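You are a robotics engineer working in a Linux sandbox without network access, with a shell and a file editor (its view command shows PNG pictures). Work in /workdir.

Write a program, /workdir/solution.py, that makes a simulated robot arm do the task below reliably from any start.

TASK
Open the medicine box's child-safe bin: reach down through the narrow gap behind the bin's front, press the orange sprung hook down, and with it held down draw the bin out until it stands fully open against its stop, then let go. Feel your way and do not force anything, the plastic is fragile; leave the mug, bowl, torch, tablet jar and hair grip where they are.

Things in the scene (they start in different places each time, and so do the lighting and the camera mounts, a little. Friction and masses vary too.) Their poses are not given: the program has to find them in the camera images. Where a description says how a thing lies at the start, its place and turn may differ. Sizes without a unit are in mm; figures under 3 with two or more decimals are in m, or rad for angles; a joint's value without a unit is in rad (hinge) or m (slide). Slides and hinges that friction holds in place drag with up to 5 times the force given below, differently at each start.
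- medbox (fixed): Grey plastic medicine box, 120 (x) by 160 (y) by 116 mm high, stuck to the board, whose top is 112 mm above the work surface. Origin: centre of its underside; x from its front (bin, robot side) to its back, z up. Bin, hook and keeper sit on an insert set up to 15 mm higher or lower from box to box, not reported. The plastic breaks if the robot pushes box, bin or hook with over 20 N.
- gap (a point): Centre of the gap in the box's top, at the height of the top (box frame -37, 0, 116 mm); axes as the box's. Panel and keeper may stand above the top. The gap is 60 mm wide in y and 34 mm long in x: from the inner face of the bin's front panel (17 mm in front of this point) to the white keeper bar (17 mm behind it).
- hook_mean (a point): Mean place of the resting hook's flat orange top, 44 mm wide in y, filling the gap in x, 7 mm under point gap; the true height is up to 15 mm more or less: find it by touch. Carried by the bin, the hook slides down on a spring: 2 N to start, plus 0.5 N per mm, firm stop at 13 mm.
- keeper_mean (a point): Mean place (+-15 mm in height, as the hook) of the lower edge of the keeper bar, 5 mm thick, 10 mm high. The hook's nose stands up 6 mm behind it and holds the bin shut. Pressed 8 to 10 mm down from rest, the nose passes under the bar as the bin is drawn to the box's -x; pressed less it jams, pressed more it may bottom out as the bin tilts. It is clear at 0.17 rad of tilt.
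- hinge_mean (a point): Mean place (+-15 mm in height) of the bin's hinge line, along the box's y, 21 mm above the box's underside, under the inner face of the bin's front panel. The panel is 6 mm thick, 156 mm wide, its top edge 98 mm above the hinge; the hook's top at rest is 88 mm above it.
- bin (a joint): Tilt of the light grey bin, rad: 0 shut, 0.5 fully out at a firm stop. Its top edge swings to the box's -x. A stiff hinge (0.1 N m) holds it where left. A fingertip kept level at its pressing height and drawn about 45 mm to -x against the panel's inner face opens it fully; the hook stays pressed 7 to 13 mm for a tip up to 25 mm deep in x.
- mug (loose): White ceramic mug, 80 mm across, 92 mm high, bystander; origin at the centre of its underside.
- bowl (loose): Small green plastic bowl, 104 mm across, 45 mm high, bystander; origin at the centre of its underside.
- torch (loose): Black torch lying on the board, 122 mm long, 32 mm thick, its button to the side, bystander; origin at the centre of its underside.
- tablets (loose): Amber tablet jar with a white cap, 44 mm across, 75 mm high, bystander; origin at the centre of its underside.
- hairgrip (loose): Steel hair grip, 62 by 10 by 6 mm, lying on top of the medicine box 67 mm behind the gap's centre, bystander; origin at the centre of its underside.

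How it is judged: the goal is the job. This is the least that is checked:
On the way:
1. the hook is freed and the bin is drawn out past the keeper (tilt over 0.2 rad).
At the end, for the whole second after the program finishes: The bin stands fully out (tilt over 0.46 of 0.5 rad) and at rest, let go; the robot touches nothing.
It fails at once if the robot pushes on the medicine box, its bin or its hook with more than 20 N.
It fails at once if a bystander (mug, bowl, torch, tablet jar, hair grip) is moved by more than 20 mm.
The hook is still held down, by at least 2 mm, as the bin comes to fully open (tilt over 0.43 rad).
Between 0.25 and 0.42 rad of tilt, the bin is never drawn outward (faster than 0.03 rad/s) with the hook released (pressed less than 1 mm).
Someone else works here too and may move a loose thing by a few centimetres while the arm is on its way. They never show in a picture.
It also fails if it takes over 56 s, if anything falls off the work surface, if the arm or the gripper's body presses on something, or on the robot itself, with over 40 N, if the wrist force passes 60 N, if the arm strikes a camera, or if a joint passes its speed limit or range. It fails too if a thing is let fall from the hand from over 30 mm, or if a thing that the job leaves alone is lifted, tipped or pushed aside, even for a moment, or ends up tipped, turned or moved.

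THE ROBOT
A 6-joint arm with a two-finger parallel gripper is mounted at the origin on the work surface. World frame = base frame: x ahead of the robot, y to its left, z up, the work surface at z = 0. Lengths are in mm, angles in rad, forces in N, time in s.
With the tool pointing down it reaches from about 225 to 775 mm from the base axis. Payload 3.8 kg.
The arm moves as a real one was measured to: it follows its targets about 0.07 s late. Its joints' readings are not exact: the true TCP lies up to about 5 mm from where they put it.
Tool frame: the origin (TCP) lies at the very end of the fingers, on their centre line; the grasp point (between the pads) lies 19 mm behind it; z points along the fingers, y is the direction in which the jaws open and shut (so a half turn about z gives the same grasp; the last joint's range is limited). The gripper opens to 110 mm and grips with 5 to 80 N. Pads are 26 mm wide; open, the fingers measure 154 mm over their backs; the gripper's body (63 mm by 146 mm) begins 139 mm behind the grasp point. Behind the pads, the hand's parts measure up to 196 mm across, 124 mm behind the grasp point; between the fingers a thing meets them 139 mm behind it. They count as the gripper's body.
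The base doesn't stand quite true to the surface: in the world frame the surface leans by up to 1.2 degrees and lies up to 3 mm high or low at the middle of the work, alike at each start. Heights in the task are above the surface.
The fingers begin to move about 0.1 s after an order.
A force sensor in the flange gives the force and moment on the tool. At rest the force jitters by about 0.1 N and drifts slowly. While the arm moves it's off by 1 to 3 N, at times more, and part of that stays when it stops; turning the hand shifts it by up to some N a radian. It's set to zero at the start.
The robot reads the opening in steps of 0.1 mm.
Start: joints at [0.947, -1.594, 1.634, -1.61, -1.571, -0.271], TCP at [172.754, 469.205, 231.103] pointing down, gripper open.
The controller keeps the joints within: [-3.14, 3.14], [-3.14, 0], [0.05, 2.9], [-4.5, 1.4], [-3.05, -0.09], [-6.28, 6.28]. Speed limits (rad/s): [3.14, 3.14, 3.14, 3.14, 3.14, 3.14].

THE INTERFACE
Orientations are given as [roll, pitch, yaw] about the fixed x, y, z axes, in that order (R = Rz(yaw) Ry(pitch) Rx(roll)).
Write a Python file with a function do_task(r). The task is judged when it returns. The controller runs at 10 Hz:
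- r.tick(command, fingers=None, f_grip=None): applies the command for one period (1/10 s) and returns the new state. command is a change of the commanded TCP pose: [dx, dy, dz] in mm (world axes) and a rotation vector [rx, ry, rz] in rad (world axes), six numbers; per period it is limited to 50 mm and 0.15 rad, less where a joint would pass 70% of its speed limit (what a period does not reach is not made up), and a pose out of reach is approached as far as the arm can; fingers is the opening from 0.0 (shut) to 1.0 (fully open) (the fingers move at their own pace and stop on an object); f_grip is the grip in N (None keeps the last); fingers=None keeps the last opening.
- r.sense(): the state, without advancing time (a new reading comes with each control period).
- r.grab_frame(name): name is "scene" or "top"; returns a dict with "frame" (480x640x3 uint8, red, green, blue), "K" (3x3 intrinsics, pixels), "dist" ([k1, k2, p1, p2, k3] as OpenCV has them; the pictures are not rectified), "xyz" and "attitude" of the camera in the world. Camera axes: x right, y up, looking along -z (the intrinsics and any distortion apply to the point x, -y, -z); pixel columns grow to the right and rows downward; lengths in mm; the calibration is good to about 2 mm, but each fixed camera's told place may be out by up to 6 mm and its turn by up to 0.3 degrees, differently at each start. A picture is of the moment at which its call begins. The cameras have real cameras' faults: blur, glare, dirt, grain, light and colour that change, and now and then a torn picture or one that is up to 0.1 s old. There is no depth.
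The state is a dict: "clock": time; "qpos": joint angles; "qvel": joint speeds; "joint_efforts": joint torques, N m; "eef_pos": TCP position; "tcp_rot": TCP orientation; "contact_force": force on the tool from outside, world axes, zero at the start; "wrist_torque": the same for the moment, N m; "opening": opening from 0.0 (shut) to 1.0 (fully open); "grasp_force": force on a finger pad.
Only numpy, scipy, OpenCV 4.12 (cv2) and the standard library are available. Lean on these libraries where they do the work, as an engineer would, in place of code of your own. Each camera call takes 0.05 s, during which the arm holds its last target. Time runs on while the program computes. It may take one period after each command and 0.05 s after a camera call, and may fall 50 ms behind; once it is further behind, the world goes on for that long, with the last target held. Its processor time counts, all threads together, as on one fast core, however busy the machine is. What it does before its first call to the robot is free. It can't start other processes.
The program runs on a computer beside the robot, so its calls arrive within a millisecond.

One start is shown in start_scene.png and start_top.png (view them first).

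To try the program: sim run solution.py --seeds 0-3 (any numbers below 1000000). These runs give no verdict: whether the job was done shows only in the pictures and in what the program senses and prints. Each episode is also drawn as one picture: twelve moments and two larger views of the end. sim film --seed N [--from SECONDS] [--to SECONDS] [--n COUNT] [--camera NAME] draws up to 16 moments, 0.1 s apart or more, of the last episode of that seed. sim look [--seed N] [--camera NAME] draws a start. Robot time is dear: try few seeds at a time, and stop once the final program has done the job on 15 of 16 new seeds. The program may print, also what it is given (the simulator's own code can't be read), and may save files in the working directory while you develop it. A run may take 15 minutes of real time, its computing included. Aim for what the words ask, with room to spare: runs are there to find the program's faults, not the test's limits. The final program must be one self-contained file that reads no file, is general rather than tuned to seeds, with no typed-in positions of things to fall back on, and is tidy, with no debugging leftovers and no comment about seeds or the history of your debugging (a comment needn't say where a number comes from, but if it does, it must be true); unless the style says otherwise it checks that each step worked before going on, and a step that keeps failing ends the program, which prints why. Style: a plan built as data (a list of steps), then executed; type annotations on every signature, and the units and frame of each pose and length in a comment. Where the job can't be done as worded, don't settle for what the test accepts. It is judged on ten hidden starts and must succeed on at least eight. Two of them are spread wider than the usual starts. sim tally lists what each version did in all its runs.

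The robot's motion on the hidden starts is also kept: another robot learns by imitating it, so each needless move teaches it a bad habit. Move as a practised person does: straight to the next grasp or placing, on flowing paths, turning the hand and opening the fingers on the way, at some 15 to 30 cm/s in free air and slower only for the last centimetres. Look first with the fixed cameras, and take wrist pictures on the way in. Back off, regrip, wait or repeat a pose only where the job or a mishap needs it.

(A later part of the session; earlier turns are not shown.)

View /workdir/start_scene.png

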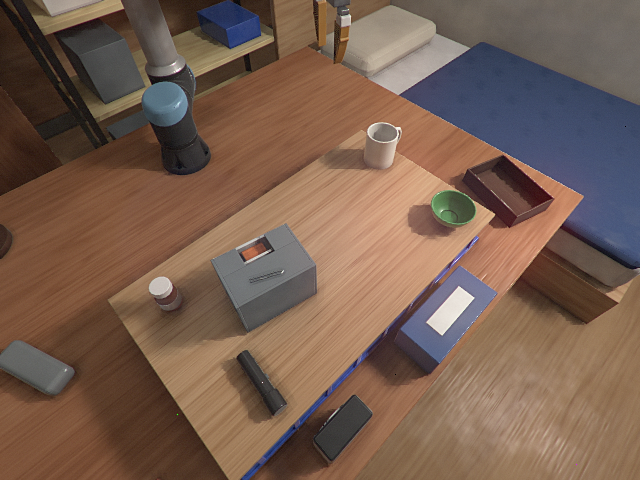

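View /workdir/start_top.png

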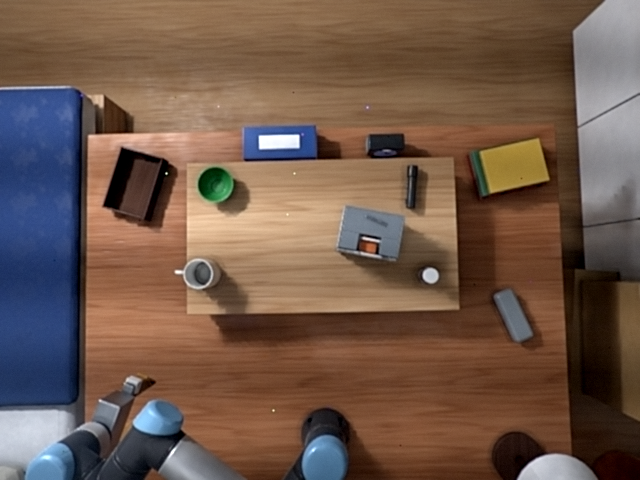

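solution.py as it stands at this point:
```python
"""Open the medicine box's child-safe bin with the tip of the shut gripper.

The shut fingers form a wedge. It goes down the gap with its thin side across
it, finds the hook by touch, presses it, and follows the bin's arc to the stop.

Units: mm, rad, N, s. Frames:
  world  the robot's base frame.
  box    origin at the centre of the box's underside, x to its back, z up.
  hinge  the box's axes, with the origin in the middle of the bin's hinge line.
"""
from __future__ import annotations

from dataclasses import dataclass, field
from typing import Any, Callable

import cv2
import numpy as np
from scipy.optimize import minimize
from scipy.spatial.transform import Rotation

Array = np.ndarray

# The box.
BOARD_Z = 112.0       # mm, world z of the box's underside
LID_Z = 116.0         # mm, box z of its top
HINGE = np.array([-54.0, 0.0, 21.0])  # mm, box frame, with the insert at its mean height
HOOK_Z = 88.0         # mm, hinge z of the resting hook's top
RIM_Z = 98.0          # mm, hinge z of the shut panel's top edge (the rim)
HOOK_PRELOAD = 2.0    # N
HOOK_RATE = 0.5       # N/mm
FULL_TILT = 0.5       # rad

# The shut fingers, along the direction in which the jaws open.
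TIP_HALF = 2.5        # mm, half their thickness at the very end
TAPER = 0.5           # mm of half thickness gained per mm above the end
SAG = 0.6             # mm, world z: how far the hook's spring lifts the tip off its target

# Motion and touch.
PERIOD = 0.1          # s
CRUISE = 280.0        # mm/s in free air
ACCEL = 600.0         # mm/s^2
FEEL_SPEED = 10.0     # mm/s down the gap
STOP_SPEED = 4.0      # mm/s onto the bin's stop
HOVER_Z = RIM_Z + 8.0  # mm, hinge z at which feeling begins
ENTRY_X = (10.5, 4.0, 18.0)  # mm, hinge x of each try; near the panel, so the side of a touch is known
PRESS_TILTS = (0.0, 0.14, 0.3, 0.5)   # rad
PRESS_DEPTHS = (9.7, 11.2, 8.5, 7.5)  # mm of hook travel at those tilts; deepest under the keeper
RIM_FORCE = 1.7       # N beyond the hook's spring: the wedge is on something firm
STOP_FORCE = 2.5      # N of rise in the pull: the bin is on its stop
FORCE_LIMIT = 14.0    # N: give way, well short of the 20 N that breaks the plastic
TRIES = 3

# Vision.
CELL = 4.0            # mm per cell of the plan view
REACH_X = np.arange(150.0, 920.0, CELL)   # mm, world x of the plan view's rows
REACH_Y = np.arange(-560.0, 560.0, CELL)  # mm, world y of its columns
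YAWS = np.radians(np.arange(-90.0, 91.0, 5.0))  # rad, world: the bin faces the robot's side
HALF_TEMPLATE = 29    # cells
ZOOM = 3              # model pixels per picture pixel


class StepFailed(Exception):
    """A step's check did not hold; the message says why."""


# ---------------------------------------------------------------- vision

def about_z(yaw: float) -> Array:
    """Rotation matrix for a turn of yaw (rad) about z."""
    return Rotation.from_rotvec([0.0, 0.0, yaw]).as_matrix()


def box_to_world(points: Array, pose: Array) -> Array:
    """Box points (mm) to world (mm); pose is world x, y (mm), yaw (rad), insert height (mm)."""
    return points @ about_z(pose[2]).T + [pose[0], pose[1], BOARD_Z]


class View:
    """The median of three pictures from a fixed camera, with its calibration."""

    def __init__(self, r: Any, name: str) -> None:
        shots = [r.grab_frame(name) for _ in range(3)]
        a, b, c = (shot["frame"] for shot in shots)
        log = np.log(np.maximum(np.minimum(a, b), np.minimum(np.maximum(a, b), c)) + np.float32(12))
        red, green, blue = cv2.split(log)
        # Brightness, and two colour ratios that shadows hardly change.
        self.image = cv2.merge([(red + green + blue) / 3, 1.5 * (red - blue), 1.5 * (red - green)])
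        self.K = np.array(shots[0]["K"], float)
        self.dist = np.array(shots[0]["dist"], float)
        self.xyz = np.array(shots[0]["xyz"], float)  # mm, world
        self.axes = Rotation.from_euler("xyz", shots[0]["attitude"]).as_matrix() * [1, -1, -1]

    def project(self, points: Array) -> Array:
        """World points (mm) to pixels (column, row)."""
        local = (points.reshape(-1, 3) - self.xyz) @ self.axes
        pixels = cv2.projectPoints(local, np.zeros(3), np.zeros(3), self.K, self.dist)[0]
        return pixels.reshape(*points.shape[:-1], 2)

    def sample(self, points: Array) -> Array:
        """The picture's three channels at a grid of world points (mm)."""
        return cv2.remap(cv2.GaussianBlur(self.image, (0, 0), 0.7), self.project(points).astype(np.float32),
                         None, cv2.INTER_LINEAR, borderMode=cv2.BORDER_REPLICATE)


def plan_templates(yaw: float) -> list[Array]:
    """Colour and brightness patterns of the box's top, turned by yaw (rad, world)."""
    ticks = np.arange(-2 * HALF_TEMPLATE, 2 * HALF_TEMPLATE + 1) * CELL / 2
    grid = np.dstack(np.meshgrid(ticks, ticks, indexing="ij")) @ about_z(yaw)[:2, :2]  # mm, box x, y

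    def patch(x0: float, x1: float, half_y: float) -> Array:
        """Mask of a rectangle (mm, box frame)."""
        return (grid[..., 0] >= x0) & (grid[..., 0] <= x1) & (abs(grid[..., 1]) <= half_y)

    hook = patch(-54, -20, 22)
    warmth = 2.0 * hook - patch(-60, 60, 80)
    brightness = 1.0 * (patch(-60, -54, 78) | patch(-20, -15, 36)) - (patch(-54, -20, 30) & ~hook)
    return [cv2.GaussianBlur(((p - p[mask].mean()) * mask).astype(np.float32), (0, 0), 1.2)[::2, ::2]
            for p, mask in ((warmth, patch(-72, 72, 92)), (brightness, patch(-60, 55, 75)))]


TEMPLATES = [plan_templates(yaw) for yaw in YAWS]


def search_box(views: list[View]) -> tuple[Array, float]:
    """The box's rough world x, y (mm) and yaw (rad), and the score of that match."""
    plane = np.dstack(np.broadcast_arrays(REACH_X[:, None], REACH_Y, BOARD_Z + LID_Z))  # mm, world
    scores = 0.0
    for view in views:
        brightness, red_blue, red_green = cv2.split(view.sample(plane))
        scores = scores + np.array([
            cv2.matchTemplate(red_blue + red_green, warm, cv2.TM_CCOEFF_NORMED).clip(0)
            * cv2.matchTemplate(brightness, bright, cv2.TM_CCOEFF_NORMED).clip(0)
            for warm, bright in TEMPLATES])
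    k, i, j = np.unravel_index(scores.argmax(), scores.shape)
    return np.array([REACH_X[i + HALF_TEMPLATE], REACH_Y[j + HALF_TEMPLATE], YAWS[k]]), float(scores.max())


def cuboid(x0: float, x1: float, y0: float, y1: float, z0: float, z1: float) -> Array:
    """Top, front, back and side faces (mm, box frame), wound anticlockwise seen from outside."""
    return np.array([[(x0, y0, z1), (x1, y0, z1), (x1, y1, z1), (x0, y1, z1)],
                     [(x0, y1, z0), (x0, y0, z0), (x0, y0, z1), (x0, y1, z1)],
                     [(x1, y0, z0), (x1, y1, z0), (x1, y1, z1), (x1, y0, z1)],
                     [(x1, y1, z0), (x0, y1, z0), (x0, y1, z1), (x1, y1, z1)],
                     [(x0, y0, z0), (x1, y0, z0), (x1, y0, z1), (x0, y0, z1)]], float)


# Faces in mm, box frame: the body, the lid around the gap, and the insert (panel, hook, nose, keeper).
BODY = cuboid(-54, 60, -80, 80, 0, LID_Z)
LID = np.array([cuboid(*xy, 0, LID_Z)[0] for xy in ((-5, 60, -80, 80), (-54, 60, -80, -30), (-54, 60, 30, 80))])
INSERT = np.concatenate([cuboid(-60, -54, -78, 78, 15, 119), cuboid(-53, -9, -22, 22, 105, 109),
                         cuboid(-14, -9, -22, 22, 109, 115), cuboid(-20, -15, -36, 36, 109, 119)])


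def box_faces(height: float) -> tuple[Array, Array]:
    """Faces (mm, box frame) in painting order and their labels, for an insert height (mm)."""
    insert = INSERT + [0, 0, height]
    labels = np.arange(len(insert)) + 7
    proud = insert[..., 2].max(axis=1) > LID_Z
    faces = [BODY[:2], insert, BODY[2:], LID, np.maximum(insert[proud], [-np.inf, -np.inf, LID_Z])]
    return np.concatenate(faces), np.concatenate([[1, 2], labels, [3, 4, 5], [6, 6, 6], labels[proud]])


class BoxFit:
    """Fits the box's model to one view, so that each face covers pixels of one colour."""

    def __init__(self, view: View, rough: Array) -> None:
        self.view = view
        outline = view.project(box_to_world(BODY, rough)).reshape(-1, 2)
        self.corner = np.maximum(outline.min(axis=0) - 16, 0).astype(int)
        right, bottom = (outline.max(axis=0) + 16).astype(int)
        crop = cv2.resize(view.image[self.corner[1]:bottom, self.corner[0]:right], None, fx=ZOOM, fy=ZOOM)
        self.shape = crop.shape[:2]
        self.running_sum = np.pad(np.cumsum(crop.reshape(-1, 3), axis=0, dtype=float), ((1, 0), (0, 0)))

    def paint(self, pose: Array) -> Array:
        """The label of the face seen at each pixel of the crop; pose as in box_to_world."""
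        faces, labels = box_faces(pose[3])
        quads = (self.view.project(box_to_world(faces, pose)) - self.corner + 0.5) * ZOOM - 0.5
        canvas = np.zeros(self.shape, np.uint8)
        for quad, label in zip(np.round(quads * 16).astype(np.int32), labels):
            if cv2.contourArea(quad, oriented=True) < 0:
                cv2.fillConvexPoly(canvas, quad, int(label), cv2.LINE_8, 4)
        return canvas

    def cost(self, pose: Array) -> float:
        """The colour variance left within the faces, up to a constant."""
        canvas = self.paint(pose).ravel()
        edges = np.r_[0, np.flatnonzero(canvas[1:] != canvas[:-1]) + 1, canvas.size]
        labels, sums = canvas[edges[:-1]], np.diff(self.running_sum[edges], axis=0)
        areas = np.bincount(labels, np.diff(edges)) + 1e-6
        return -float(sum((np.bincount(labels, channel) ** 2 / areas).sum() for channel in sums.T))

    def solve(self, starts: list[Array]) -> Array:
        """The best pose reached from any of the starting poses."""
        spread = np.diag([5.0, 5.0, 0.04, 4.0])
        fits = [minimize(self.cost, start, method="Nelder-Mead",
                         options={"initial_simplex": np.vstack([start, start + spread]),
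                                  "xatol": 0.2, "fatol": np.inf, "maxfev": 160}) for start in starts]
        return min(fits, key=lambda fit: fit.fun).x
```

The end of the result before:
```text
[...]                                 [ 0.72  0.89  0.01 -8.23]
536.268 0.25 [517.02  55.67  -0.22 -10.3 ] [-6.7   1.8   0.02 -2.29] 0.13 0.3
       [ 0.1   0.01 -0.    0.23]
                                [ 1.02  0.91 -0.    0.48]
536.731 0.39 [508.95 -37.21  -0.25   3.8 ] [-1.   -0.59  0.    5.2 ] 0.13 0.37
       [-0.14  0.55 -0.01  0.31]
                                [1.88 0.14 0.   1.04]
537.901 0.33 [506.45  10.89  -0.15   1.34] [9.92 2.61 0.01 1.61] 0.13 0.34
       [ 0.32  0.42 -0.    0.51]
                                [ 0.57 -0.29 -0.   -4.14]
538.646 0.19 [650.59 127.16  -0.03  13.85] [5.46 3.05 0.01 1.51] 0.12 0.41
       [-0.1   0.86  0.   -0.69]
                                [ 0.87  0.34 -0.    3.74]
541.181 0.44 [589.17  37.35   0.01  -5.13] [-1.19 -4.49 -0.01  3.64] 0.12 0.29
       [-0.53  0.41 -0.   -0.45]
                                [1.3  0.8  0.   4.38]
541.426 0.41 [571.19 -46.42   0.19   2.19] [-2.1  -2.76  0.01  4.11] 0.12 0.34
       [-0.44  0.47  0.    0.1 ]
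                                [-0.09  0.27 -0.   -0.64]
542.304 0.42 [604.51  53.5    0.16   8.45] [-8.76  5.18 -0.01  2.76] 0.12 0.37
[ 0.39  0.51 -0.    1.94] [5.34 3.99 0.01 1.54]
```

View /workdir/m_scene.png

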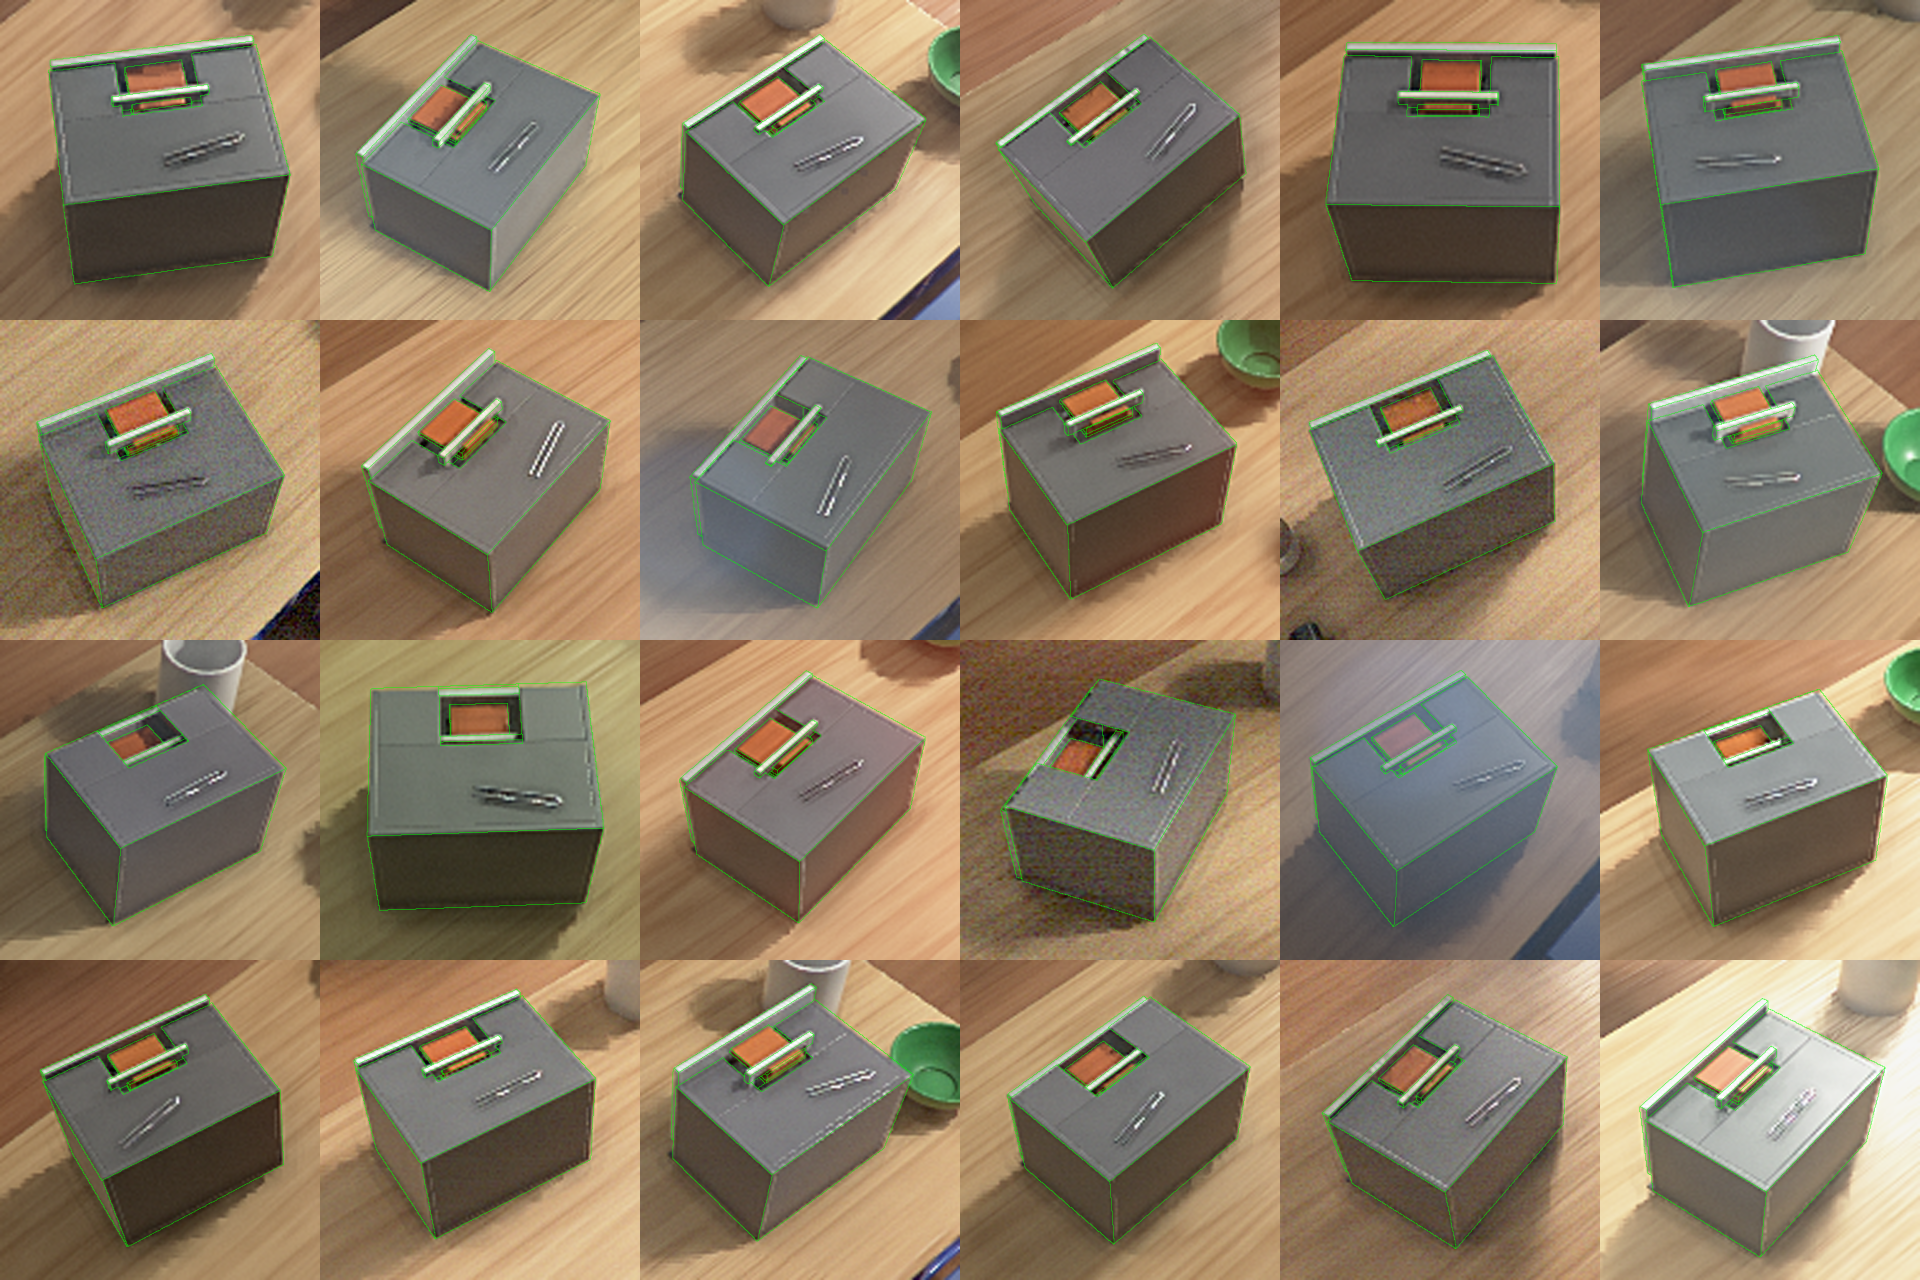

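```bash
cd /workdir; python3 - <<'E'
s=open('solution.py').read()
a=s.index('def search_box'); b=s.index('def cuboid')
s=s[:a]+'''def search_box(top: View, scene: View) -> tuple[Array, float]:
    """The box's rough world x, y (mm) and yaw (rad), and the score of that match."""
    plane = np.dstack(np.broadcast_arrays(REACH_X[:, None], REACH_Y, BOARD_Z + LID_Z))  # mm, world
    above, aslant = top.sample(plane), scene.sample(plane)

    def match(channels: Array, template: Array) -> Array:
        """Correlation of the channels' sum with a template."""
        return cv2.matchTemplate(channels, template, cv2.TM_CCOEFF_NORMED).clip(0)

    warm_above, warm_aslant = (image[..., 1] + image[..., 2] for image in (above, aslant))
    slack = np.ones((7, 7), np.uint8)  # cells by which the two cameras may disagree
    scores = np.array([match(warm_above, warm) * match(above[..., 0], bright)
                       * cv2.dilate(match(warm_aslant, warm), slack) for warm, bright in TEMPLATES])
    k, i, j = np.unravel_index(scores.argmax(), scores.shape)
    return np.array([REACH_X[i + HALF_TEMPLATE], REACH_Y[j + HALF_TEMPLATE], YAWS[k]]), float(scores.max())


'''+s[b:]
s=s.replace('''    def match(channels: Array, template: Array) -> Array:
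        """Correlation of the channels' sum with a template."""
        return cv2.matchTemplate(channels,''','''    def match(image: Array, template: Array) -> Array:
        """Positive part of the correlation of a plan view with a template."""
        return cv2.matchTemplate(image,''')
s=s[:s.index('class BoxFit')]+'''class BoxFit:
    """Fits the box's model to one view. Poses are as in box_to_world."""

    def __init__(self, view: View, rough: Array) -> None:
        self.view = view
        outline = view.project(box_to_world(BODY, rough)).reshape(-1, 2)
        self.corner = np.maximum(outline.min(axis=0) - 16, 0).astype(int)
        right, bottom = (outline.max(axis=0) + 16).astype(int)
        crop = cv2.resize(view.image[self.corner[1]:bottom, self.corner[0]:right], None,
                          fx=ZOOM, fy=ZOOM, interpolation=cv2.INTER_CUBIC)
        self.shape = crop.shape[:2]
        self.running_sum = np.pad(np.cumsum(crop.reshape(-1, 3), axis=0, dtype=float), ((1, 0), (0, 0)))
        self.smooth = cv2.GaussianBlur(crop, (0, 0), 0.6 * ZOOM).reshape(-1, 3)

    def paint(self, pose: Array) -> Array:
        """The label of the face seen at each pixel of the crop, row after row."""
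        faces, labels = box_faces(pose[3])
        quads = (self.view.project(box_to_world(faces, pose)) - self.corner + 0.5) * ZOOM - 0.5
        canvas = np.zeros(self.shape, np.uint8)
        for quad, label in zip(np.round(quads * 16).astype(np.int32), labels):
            if cv2.contourArea(quad, oriented=True) < 0:
                cv2.fillConvexPoly(canvas, quad, int(label), cv2.LINE_8, 4)
        return canvas.ravel()

    def face_cost(self, pose: Array) -> float:
        """The colour variance left within the faces, up to a constant: draws in from afar."""
        canvas = self.paint(pose)
        runs = np.r_[0, np.flatnonzero(canvas[1:] != canvas[:-1]) + 1, canvas.size]
        labels, sums = canvas[runs[:-1]], np.diff(self.running_sum[runs], axis=0)
        areas = np.bincount(labels, np.diff(runs)) + 1e-6
        return -float(sum((np.bincount(labels, channel) ** 2 / areas).sum() for channel in sums.T))

    def edge_cost(self, pose: Array) -> float:
        """Minus the contrast across the borders between faces: exact, even in haze."""
        canvas = self.paint(pose)
        contrast = np.zeros((LABELS, LABELS, 3), np.float32)
        for stride in (1, self.shape[1]):
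            at = np.flatnonzero(canvas[stride:] != canvas[:-stride])
            np.add.at(contrast, (canvas[at], canvas[at + stride]), self.smooth[at + stride] - self.smooth[at])
        return -float(np.linalg.norm(contrast - contrast.swapaxes(0, 1), axis=2).sum())

    def solve(self, rough: Array, heights: tuple[float, ...]) -> Array:
        """The best pose near a rough x, y (mm) and yaw (rad), starting from the given insert heights (mm)."""
        pose = best_fit(self.face_cost, [np.r_[rough, height] for height in heights])
        ray = np.r_[pose[:2], BOARD_Z + LID_Z] - self.view.xyz
        raise_insert = np.array([-ray[0] / ray[2], -ray[1] / ray[2], 0.0, 1.0])  # keeps its place in the picture
        return best_fit(self.edge_cost, [pose + mm * raise_insert for mm in (0.0, -6.0, 6.0)])


def best_fit(cost: Callable[[Array], float], starts: list[Array]) -> Array:
    """The box pose (as in box_to_world) of least cost reached from any of the starts."""
    spread = np.diag([5.0, 5.0, 0.04, 4.0])
    fits = [minimize(cost, start, method="Nelder-Mead",
                     options={"initial_simplex": np.vstack([start, start + spread]),
                              "xatol": 0.25, "fatol": np.inf, "maxfev": 140}) for start in starts]
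    return min(fits, key=lambda fit: fit.fun).x


def seen_tilt(view: View, pose: Array) -> float:
    """The tilt (rad) at which the view shows the panel's bright rim; pose as in box_to_world."""
    tilts = np.arange(-0.1, 0.76, 0.01)[:, None]
    rim = np.dstack(np.broadcast_arrays(-RIM_Z * np.sin(tilts) - 3 * np.cos(tilts), np.linspace(-72, 72, 25),
                                        RIM_Z * np.cos(tilts) - 3 * np.sin(tilts) + pose[3]))  # mm, from HINGE
    before, on, behind = (view.sample(box_to_world(rim + HINGE + [dx, 0, 0], pose)) @ [1.0, -0.5, 0.0]
                          for dx in (-6.0, 0.0, 6.0))
    return float(tilts[np.median(np.minimum(on - before, on - behind), axis=1).argmax(), 0])


# ---------------------------------------------------------------- motion and touch

@dataclass
class Job:
    """The robot, its present target, and what is known of the box."""

    r: Any
    target: Array                 # mm, world: the commanded tip
    yaw: float                    # rad, world: the commanded turn of the hand
    hinge: Array = field(default_factory=lambda: np.zeros(3))  # mm, world: the hinge frame's origin
    box_yaw: float = 0.0          # rad, world
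    scene_pose: Array = field(default_factory=lambda: np.zeros(4))  # as in box_to_world, by the scene camera
    readings: list[Array] = field(default_factory=list)        # N, world: the force at each period
    zero: Array = field(default_factory=lambda: np.zeros(3))   # N, world: the reading with no contact
    mishaps: int = 0

    def to_world(self, point: Array) -> Array:
        """Hinge frame (mm) to world (mm)."""
        return self.hinge + about_z(self.box_yaw) @ point

    def to_hinge(self, point: Array) -> Array:
        """World (mm) to hinge frame (mm)."""
        return (point - self.hinge) @ about_z(self.box_yaw)

    def tip(self) -> Array:
        """Where the tip is (mm, hinge frame)."""
        return self.to_hinge(np.array(self.r.sense()["eef_pos"]))

    def force(self) -> Array:
        """The contact force on the tip (N, box axes)."""
        return (self.readings[-1] - self.zero) @ about_z(self.box_yaw)

    def move_to(self, point: Array, yaw: float) -> None:
        """One period towards a point (mm, world) and hand yaw (rad, world), fingers shut."""
        state = self.r.tick([*(point - self.target), 0.0, 0.0, yaw - self.yaw], fingers=0.0, f_grip=GRIP)
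        self.target, self.yaw = point, yaw
        self.readings.append(np.array(state["contact_force"]))

    def nudge(self, dx: float, dz: float) -> None:
        """One period, moving by dx and dz (mm, box axes)."""
        self.move_to(self.target + about_z(self.box_yaw) @ [dx, 0.0, dz], self.yaw)

    def glide(self, handles: list[Array], yaw: float, first_speed: float, last_speed: float) -> None:
        """Follow the Bezier curve from here through handles (mm, world), turning to yaw (rad); speeds in mm/s."""
        curve = BPoly(np.array([self.target, *handles])[:, None], [0, 1])(np.linspace(0, 1, 400))
        along = np.r_[0, np.cumsum(np.linalg.norm(np.diff(curve, axis=0), axis=1))]
        first_yaw, speed, done = self.yaw, first_speed, 0.0
        while done < along[-1]:
            left = along[-1] - done
            speed = min(speed + ACCEL * PERIOD, CRUISE, np.sqrt(ACCEL * left) + last_speed, 4.0 * left + last_speed)
            done += speed * PERIOD
            turned = 0.5 - 0.5 * np.cos(np.pi * min(done / (0.85 * along[-1]), 1.0))
            self.move_to(np.array([np.interp(done, along, axis) for axis in curve.T]),
                         first_yaw + turned * (yaw - first_yaw))


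def half_thickness(height: Array | float) -> Array:
    """Half the wedge's thickness (mm) at a height (mm) above its end."""
    return TIP_HALF + TAPER * np.maximum(height, 0.0)


def spring_force(depth: Array | float) -> Array:
    """The hook's force (N) on a tip at a depth (mm) below its resting top."""
    return np.where(depth > 0, HOOK_PRELOAD + HOOK_RATE * depth, 0.0)


def hook_height(heights: list[float], forces: list[float]) -> float:
    """The height (mm) of the hook's top that best explains upward forces (N) felt at tip heights (mm)."""
    tops = np.arange(min(heights) - 0.1, max(heights), 0.1)[:, None]
    misfit = np.array(forces) - spring_force(tops - np.array(heights))
    return float(tops[np.minimum(misfit ** 2, 1.0).sum(axis=1).argmin(), 0])


def draw_path() -> tuple[Array, Array, Array]:
    """Tilts (rad) and the tip's x and z (mm, hinge frame) with the wedge on the rim and the hook down."""
    tilts = np.arange(0.0, FULL_TILT + 0.14, 0.01)
    sin, cos = np.sin(tilts), np.cos(tilts)
    hook = HOOK_Z - np.interp(tilts, PRESS_TILTS, PRESS_DEPTHS)
    x_at_zero = half_thickness(RIM_Z * cos) - RIM_Z * sin  # the rim demands x = x_at_zero - TAPER * z
    z = (hook + (x_at_zero + TIP_HALF) * sin) / (cos + TAPER * sin)
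    return tilts, x_at_zero - TAPER * z, z


# ---------------------------------------------------------------- steps

def find_box(job: Job) -> None:
    """Place the box with both fixed cameras, and check that they agree."""
    top, scene = View(job.r, "top"), View(job.r, "scene")
    rough, score = search_box(top, scene)
    if score < MIN_MATCH:
        raise StepFailed(f"nothing in the pictures looks like the box (match {score:.3f})")
    job.scene_pose = BoxFit(scene, rough).solve(rough, (-12.0, -4.0, 4.0, 12.0))
    top_pose = BoxFit(top, rough).solve(rough, (job.scene_pose[3],))
    apart = top_pose - job.scene_pose
    if np.hypot(*apart[:2]) > 28.0 or abs(apart[2]) > 0.12:
        raise StepFailed(f"the cameras disagree by {np.hypot(*apart[:2]):.0f} mm and {apart[2]:.2f} rad")
    pose = job.scene_pose + apart / 2
    height = float(np.clip(job.scene_pose[3], -16.0, 16.0))  # mm; only the slanting view shows it well
    job.hinge, job.box_yaw = box_to_world(HINGE + [0, 0, height], pose), pose[2]
    print(f"box at x {pose[0]:.0f}, y {pose[1]:.0f} mm, yaw {pose[2]:.2f} rad, insert {height:+.0f} mm")


def reach_gap(job: Job) -> None:
    """Swing over to the gap, shutting the fingers and turning the wedge across it on the way."""
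    hover = job.to_world(np.array([ENTRY_X[job.mishaps], 0.0, RIM_Z]))  # mm, world
    hover[2] = max(hover[2], BOARD_Z + LID_Z - 2.0) + HOVER
    rise = min(0.5 * float(np.linalg.norm(hover[:2] - job.target[:2])), ARCH) * UP
    job.glide([job.target + 0.3 * (hover - job.target) + 0.7 * rise, hover + rise, hover],
              job.box_yaw - np.pi / 2, 0.0, FEEL_SPEED)
    job.zero = np.median(job.readings[-3:], axis=0)
    state = job.r.sense()
    miss = float(np.linalg.norm(state["eef_pos"] - hover))
    if miss > 3.0:
        job.target = np.array(state["eef_pos"])
        raise StepFailed(f"the tip stopped {miss:.0f} mm short of the gap")
    if state["opening"] > 0.03:
        raise StepFailed("the fingers did not shut")


def press_hook(job: Job) -> None:
    """Feel down the gap, sliding off the panel's rim if it is met, until the hook is pressed."""
    heights: list[float] = []    # mm, hinge z of the tip at each reading
    rim_touch: Array | None = None  # mm, hinge frame: the tip when it last met the rim
    free = job.readings[-3:]     # N, world: readings with no contact
    first, start_x = len(job.readings), job.tip()[0]
    step = (0.0, -FEEL_SPEED * PERIOD)  # mm, box x and z
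    while True:
        job.nudge(*step)
        tip, force = job.tip(), job.force()
        heights.append(tip[2])
        top = hook_height(heights, [reading[2] - job.zero[2] for reading in job.readings[first:]])
        excess = force[2] - float(spring_force(top - tip[2]))
        if top < tip[2] and force[2] < 1.0:
            free.append(job.readings[-1])
            job.zero = np.median(free[-9:], axis=0)
        if np.linalg.norm(force) > FORCE_LIMIT or tip[0] - start_x > 22.0 or len(heights) > 80:
            raise StepFailed("the way down the gap is blocked")
        if top - tip[2] < 3.0 and tip[2] < HOOK_Z - 14.0:
            raise StepFailed("no hook was felt")
        to_go = job.to_hinge(job.target)[2] - (top - PRESS_DEPTHS[0] - SAG)
        if excess > RIM_FORCE:
            rim_touch = tip
            step = (1.0, 0.13 * excess)
        elif to_go > 0.3:
            down = min(FEEL_SPEED * PERIOD, to_go)
            step = (0.0 if rim_touch is None else TAPER * down, -down)
        else:
            break
    # Move the hinge frame to where touch puts it; with no rim felt, the rim lies a little further on.
    touch = tip - [2.0, 0.0, 0.0] if rim_touch is None else rim_touch
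    rim_x = touch[0] - float(half_thickness(top + RIM_Z - HOOK_Z - touch[2]))
    job.hinge = job.to_world(np.array([rim_x, 0.0, top - HOOK_Z]))
    print(f"hook pressed, holding {force[2]:.1f} N; touch moved the box by x {rim_x:+.1f}, z {top - HOOK_Z:+.1f} mm"
          f" (rim {'not ' if rim_touch is None else ''}felt)")


def draw_bin(job: Job) -> None:
    """Draw the bin along its arc with the hook held down, and creep onto the stop."""
    tilts, xs, zs = draw_path()
    pulls: list[float] = []  # N along the arc
    while True:
        x, _, z = job.to_hinge(job.target)
        tilt = float(np.interp(-x, -xs, tilts))
        if tilt >= tilts[-1]:
            raise StepFailed("the bin's stop was never felt")
        dx = -PERIOD * float(np.interp(tilt, DRAW_TILTS, DRAW_SPEEDS)) * np.cos(tilt)
        job.nudge(dx, float(np.clip(np.interp(-(x + dx), -xs, zs) - SAG - z, dx, -dx)))
        force = job.force()
        pulls.append(force[0] * np.cos(tilt) + force[2] * np.sin(tilt))
        if tilt > STOP_FROM and pulls[-1] > np.median(pulls[-7:-1]) + STOP_FORCE:
            print(f"stop felt at a reckoned {tilt:.2f} rad, pulling {pulls[-1]:.1f} N")
            return
        if np.linalg.norm(force) > FORCE_LIMIT:
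            raise StepFailed(f"the bin jammed at about {tilt:.2f} rad")


def let_go(job: Job) -> None:
    """Ease the pull, let the hook rise along its slide, and lift clear."""
    slide = np.array([-np.sin(FULL_TILT - 0.08), 0.0, np.cos(FULL_TILT - 0.08)])  # box axes, veering off the panel
    ease = 0.12 * max(job.force()[0], 0.0)  # mm, box x: most of what the pull has bent the arm
    job.nudge(ease, 0.5 * ease)
    for mm in (1.5, 3.0, 4.0):
        job.nudge(mm * slide[0], mm * slide[2])
    clear = job.target + about_z(job.box_yaw) @ (15.0 * slide)  # mm, world
    job.glide([clear, clear + LIFT * UP], job.yaw, 20.0, 20.0)
    job.nudge(0.0, 0.0)
    if np.linalg.norm(job.force()) > 4.0:
        raise StepFailed("the fingers still touch something")


def confirm_open(job: Job) -> None:
    """Check in the scene camera that the bin has stayed out."""
    tilt = seen_tilt(View(job.r, "scene"), job.scene_pose)
    if tilt < FULL_TILT - 0.12:
        raise StepFailed(f"the picture shows the bin at about {tilt:.2f} rad")
    print(f"the bin stands open, at about {tilt:.2f} rad in the picture")


def stay(job: Job) -> None:
    """Recovery for a step that touched nothing: hold still for a period."""
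    job.nudge(0.0, 0.0)


def back_out(job: Job) -> None:
    """Recovery in the gap: return along the arc to where the bin is shut, then lift out."""
    _, xs, zs = draw_path()
    while (x := job.to_hinge(job.target)[0]) < xs[0] - 0.1 and job.tip()[2] < HOOK_Z - 4.0 and job.force()[0] > -8.0:
        dx = min(1.5, xs[0] - x)
        job.nudge(dx, float(np.interp(-(x + dx), -xs, zs) - np.interp(-x, -xs, zs)))
    above = job.target + max(RIM_Z + 2 * HOVER - job.to_hinge(job.target)[2], HOVER) * UP  # mm, world
    job.glide([above], job.yaw, 0.0, 20.0)


@dataclass(frozen=True)
class Step:
    """One step of the plan, what to do if it fails, and the step to go on from then."""

    name: str
    action: Callable[[Job], None]
    recovery: Callable[[Job], None]
    resume: str


PLAN = [
    Step("find the box", find_box, stay, "find the box"),
    Step("reach the gap", reach_gap, stay, "reach the gap"),
    Step("press the hook", press_hook, back_out, "reach the gap"),
    Step("draw the bin", draw_bin, back_out, "reach the gap"),
    Step("let go", let_go, stay, "confirm it is open"),
    Step("confirm it is open", confirm_open, stay, "confirm it is open"),
]


def do_task(r: Any) -> None:
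    """Execute the plan; after too many failed steps, stop clear of the box and say why."""
    state = r.sense()
    job = Job(r, np.array(state["eef_pos"], float), float(state["tcp_rot"][2]))
    names = [step.name for step in PLAN]
    index = 0
    while index < len(PLAN):
        step = PLAN[index]
        try:
            step.action(job)
            index += 1
        except StepFailed as failure:
            print(f"'{step.name}' failed: {failure}")
            step.recovery(job)
            job.mishaps += 1
            if job.mishaps == len(ENTRY_X):
                print(f"giving up at '{step.name}' after {job.mishaps} failures")
                return
            index = names.index(step.resume)
'''
s=s.replace("from scipy.optimize","from scipy.interpolate import BPoly\nfrom scipy.optimize")
s=s.replace("STOP_SPEED = 4.0      # mm/s onto the bin's stop\nHOVER_Z = RIM_Z + 8.0  # mm, hinge z at which feeling begins\n","""GRIP = 40.0           # N, holding the fingers shut
UP = np.array([0.0, 0.0, 1.0])
ARCH = 100.0          # mm, world z: how far the approach curve is drawn upward
HOVER = 8.0           # mm, world z above the rim at which feeling begins
LIFT = 45.0           # mm, world z: the last rise, clear of the open bin
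""")
s=s.replace("RIM_FORCE =","""DRAW_TILTS = (0.0, 0.03, 0.15, 0.2, 0.35, 0.45)  # rad
DRAW_SPEEDS = (7.0, 12.0, 16.0, 28.0, 28.0, 4.0)  # mm/s at those tilts
STOP_FROM = 0.38      # rad of reckoned tilt from which the stop is looked for
RIM_FORCE =""").replace("TRIES = 3\n","")
s=s.replace("ZOOM = 3 ","MIN_MATCH = 0.02      # least search score taken for the box\nZOOM = 3 ")
s=s.replace("\n\n\ndef box_faces","\nLABELS = 7 + len(INSERT)  # background, five body faces, lid, insert faces\n\n\ndef box_faces")
open('solution.py','w').write(s)
E
cat > tail_dev.py <<'E'

import pickle
_do=do_task
def do_task(r):
    log=[]; J=[]; mv=Job.move_to
    def m(self,p,y):
        import sys
        mv(self,p,y); s=r.sense(); J[:]=[self]
        f=sys._getframe(1)
        while f.f_code.co_name in('nudge','glide'): f=f.f_back
        log.append((f.f_code.co_name,s['clock'],self.to_hinge(p),self.tip(),self.force(),p.copy()))
    Job.move_to=m
    _do(r); j=J[0]; t=r.sense()['clock']
    end=[r.grab_frame('scene') for _ in range(3)]
    j.glide([j.target+[-50,50,40],np.array([250.,300,300])],j.yaw,0,30)
    after={n:[r.grab_frame(n) for _ in range(3)] for n in('top','scene')}
    key='%.3f'%end[0]['xyz'][0]; print(key,'t',t)
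    pickle.dump((log,end,after,j.scene_pose,j.hinge,j.box_yaw),open('/workdir/data/r_%s.pkl'%key,'wb'))
E
cat > lg.py <<'E'
import pickle,sys,numpy as np
np.set_printoptions(suppress=True,precision=1,linewidth=200,floatmode='fixed')
for k in sys.argv[1:]:
    L=pickle.load(open(f'data/r_{k}.pkl','rb'))[0]; print(k)
    for i,(n,t,c,a,f,p) in enumerate(L):
        if n=='do_task' or (n=='reach_gap' and L[min(i+5,len(L)-1)][0]==n): continue
        print(n[:5],round(t,1),c[::2],a[::2],f)
E
cat solution.py tail_dev.py > dev.py; sim run dev.py --seeds 1-4
```

```text
seed 1: ran (15.92 s, 0.42 s of it while the program computed)
  peaks (forces smoothed over 0.04 s; joint_speed as a share of its limit): {'wrist_N': 7.86, 'joint_speed': 0.34}
  printed:
    box at x 614, y 5 mm, yaw 0.22 rad, insert +5 mm
    hook pressed, holding 6.7 N; touch moved the box by x +3.5, z +4.3 mm (rim felt)
    stop felt at a reckoned 0.50 rad, pulling 6.4 N
    the bin stands open, at about 0.40 rad in the picture
    902.147 t 12.1667
seed 2: ran (15.39 s, 0.39 s of it while the program computed)
  peaks (forces smoothed over 0.04 s; joint_speed as a share of its limit): {'wrist_N': 9.56, 'joint_speed': 0.25}
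  printed:
    box at x 553, y 84 mm, yaw -0.19 rad, insert +12 mm
    hook pressed, holding 6.6 N; touch moved the box by x +0.6, z +1.8 mm (rim felt)
    stop felt at a reckoned 0.51 rad, pulling 7.4 N
    the bin stands open, at about 0.43 rad in the picture
    918.758 t 12.1417
seed 3: ran (16.0 s, 0.4 s of it while the program computed)
  peaks (forces smoothed over 0.04 s; joint_speed as a share of its limit): {'wrist_N': 9.85, 'joint_speed': 0.33}
  printed:
    box at x 605, y 17 mm, yaw 0.15 rad, insert +1 mm
    hook pressed, holding 6.6 N; touch moved the box by x +3.7, z +2.8 mm (rim felt)
    stop felt at a reckoned 0.50 rad, pulling 8.8 N
    the bin stands open, at about 0.45 rad in the picture
    917.988 t 12.35
seed 4: ran (15.87 s, 0.37 s of it while the program computed)
  peaks (forces smoothed over 0.04 s; joint_speed as a share of its limit): {'wrist_N': 10.13, 'joint_speed': 0.26}
  printed:
    box at x 676, y 111 mm, yaw -0.04 rad, insert +1 mm
    hook pressed, holding 7.4 N; touch moved the box by x +4.4, z +2.3 mm (rim felt)
    stop felt at a reckoned 0.50 rad, pulling 8.0 N
    the bin stands open, at about 0.48 rad in the picture
    915.557 t 12.2167
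seed 1 drawn, picture: /workdir/pics/film_30_1.png
seed 2 drawn, picture: /workdir/pics/film_30_2.png
seed 3 drawn, picture: /workdir/pics/film_30_3.png
seed 4 drawn, picture: /workdir/pics/film_30_4.png
4 run
```

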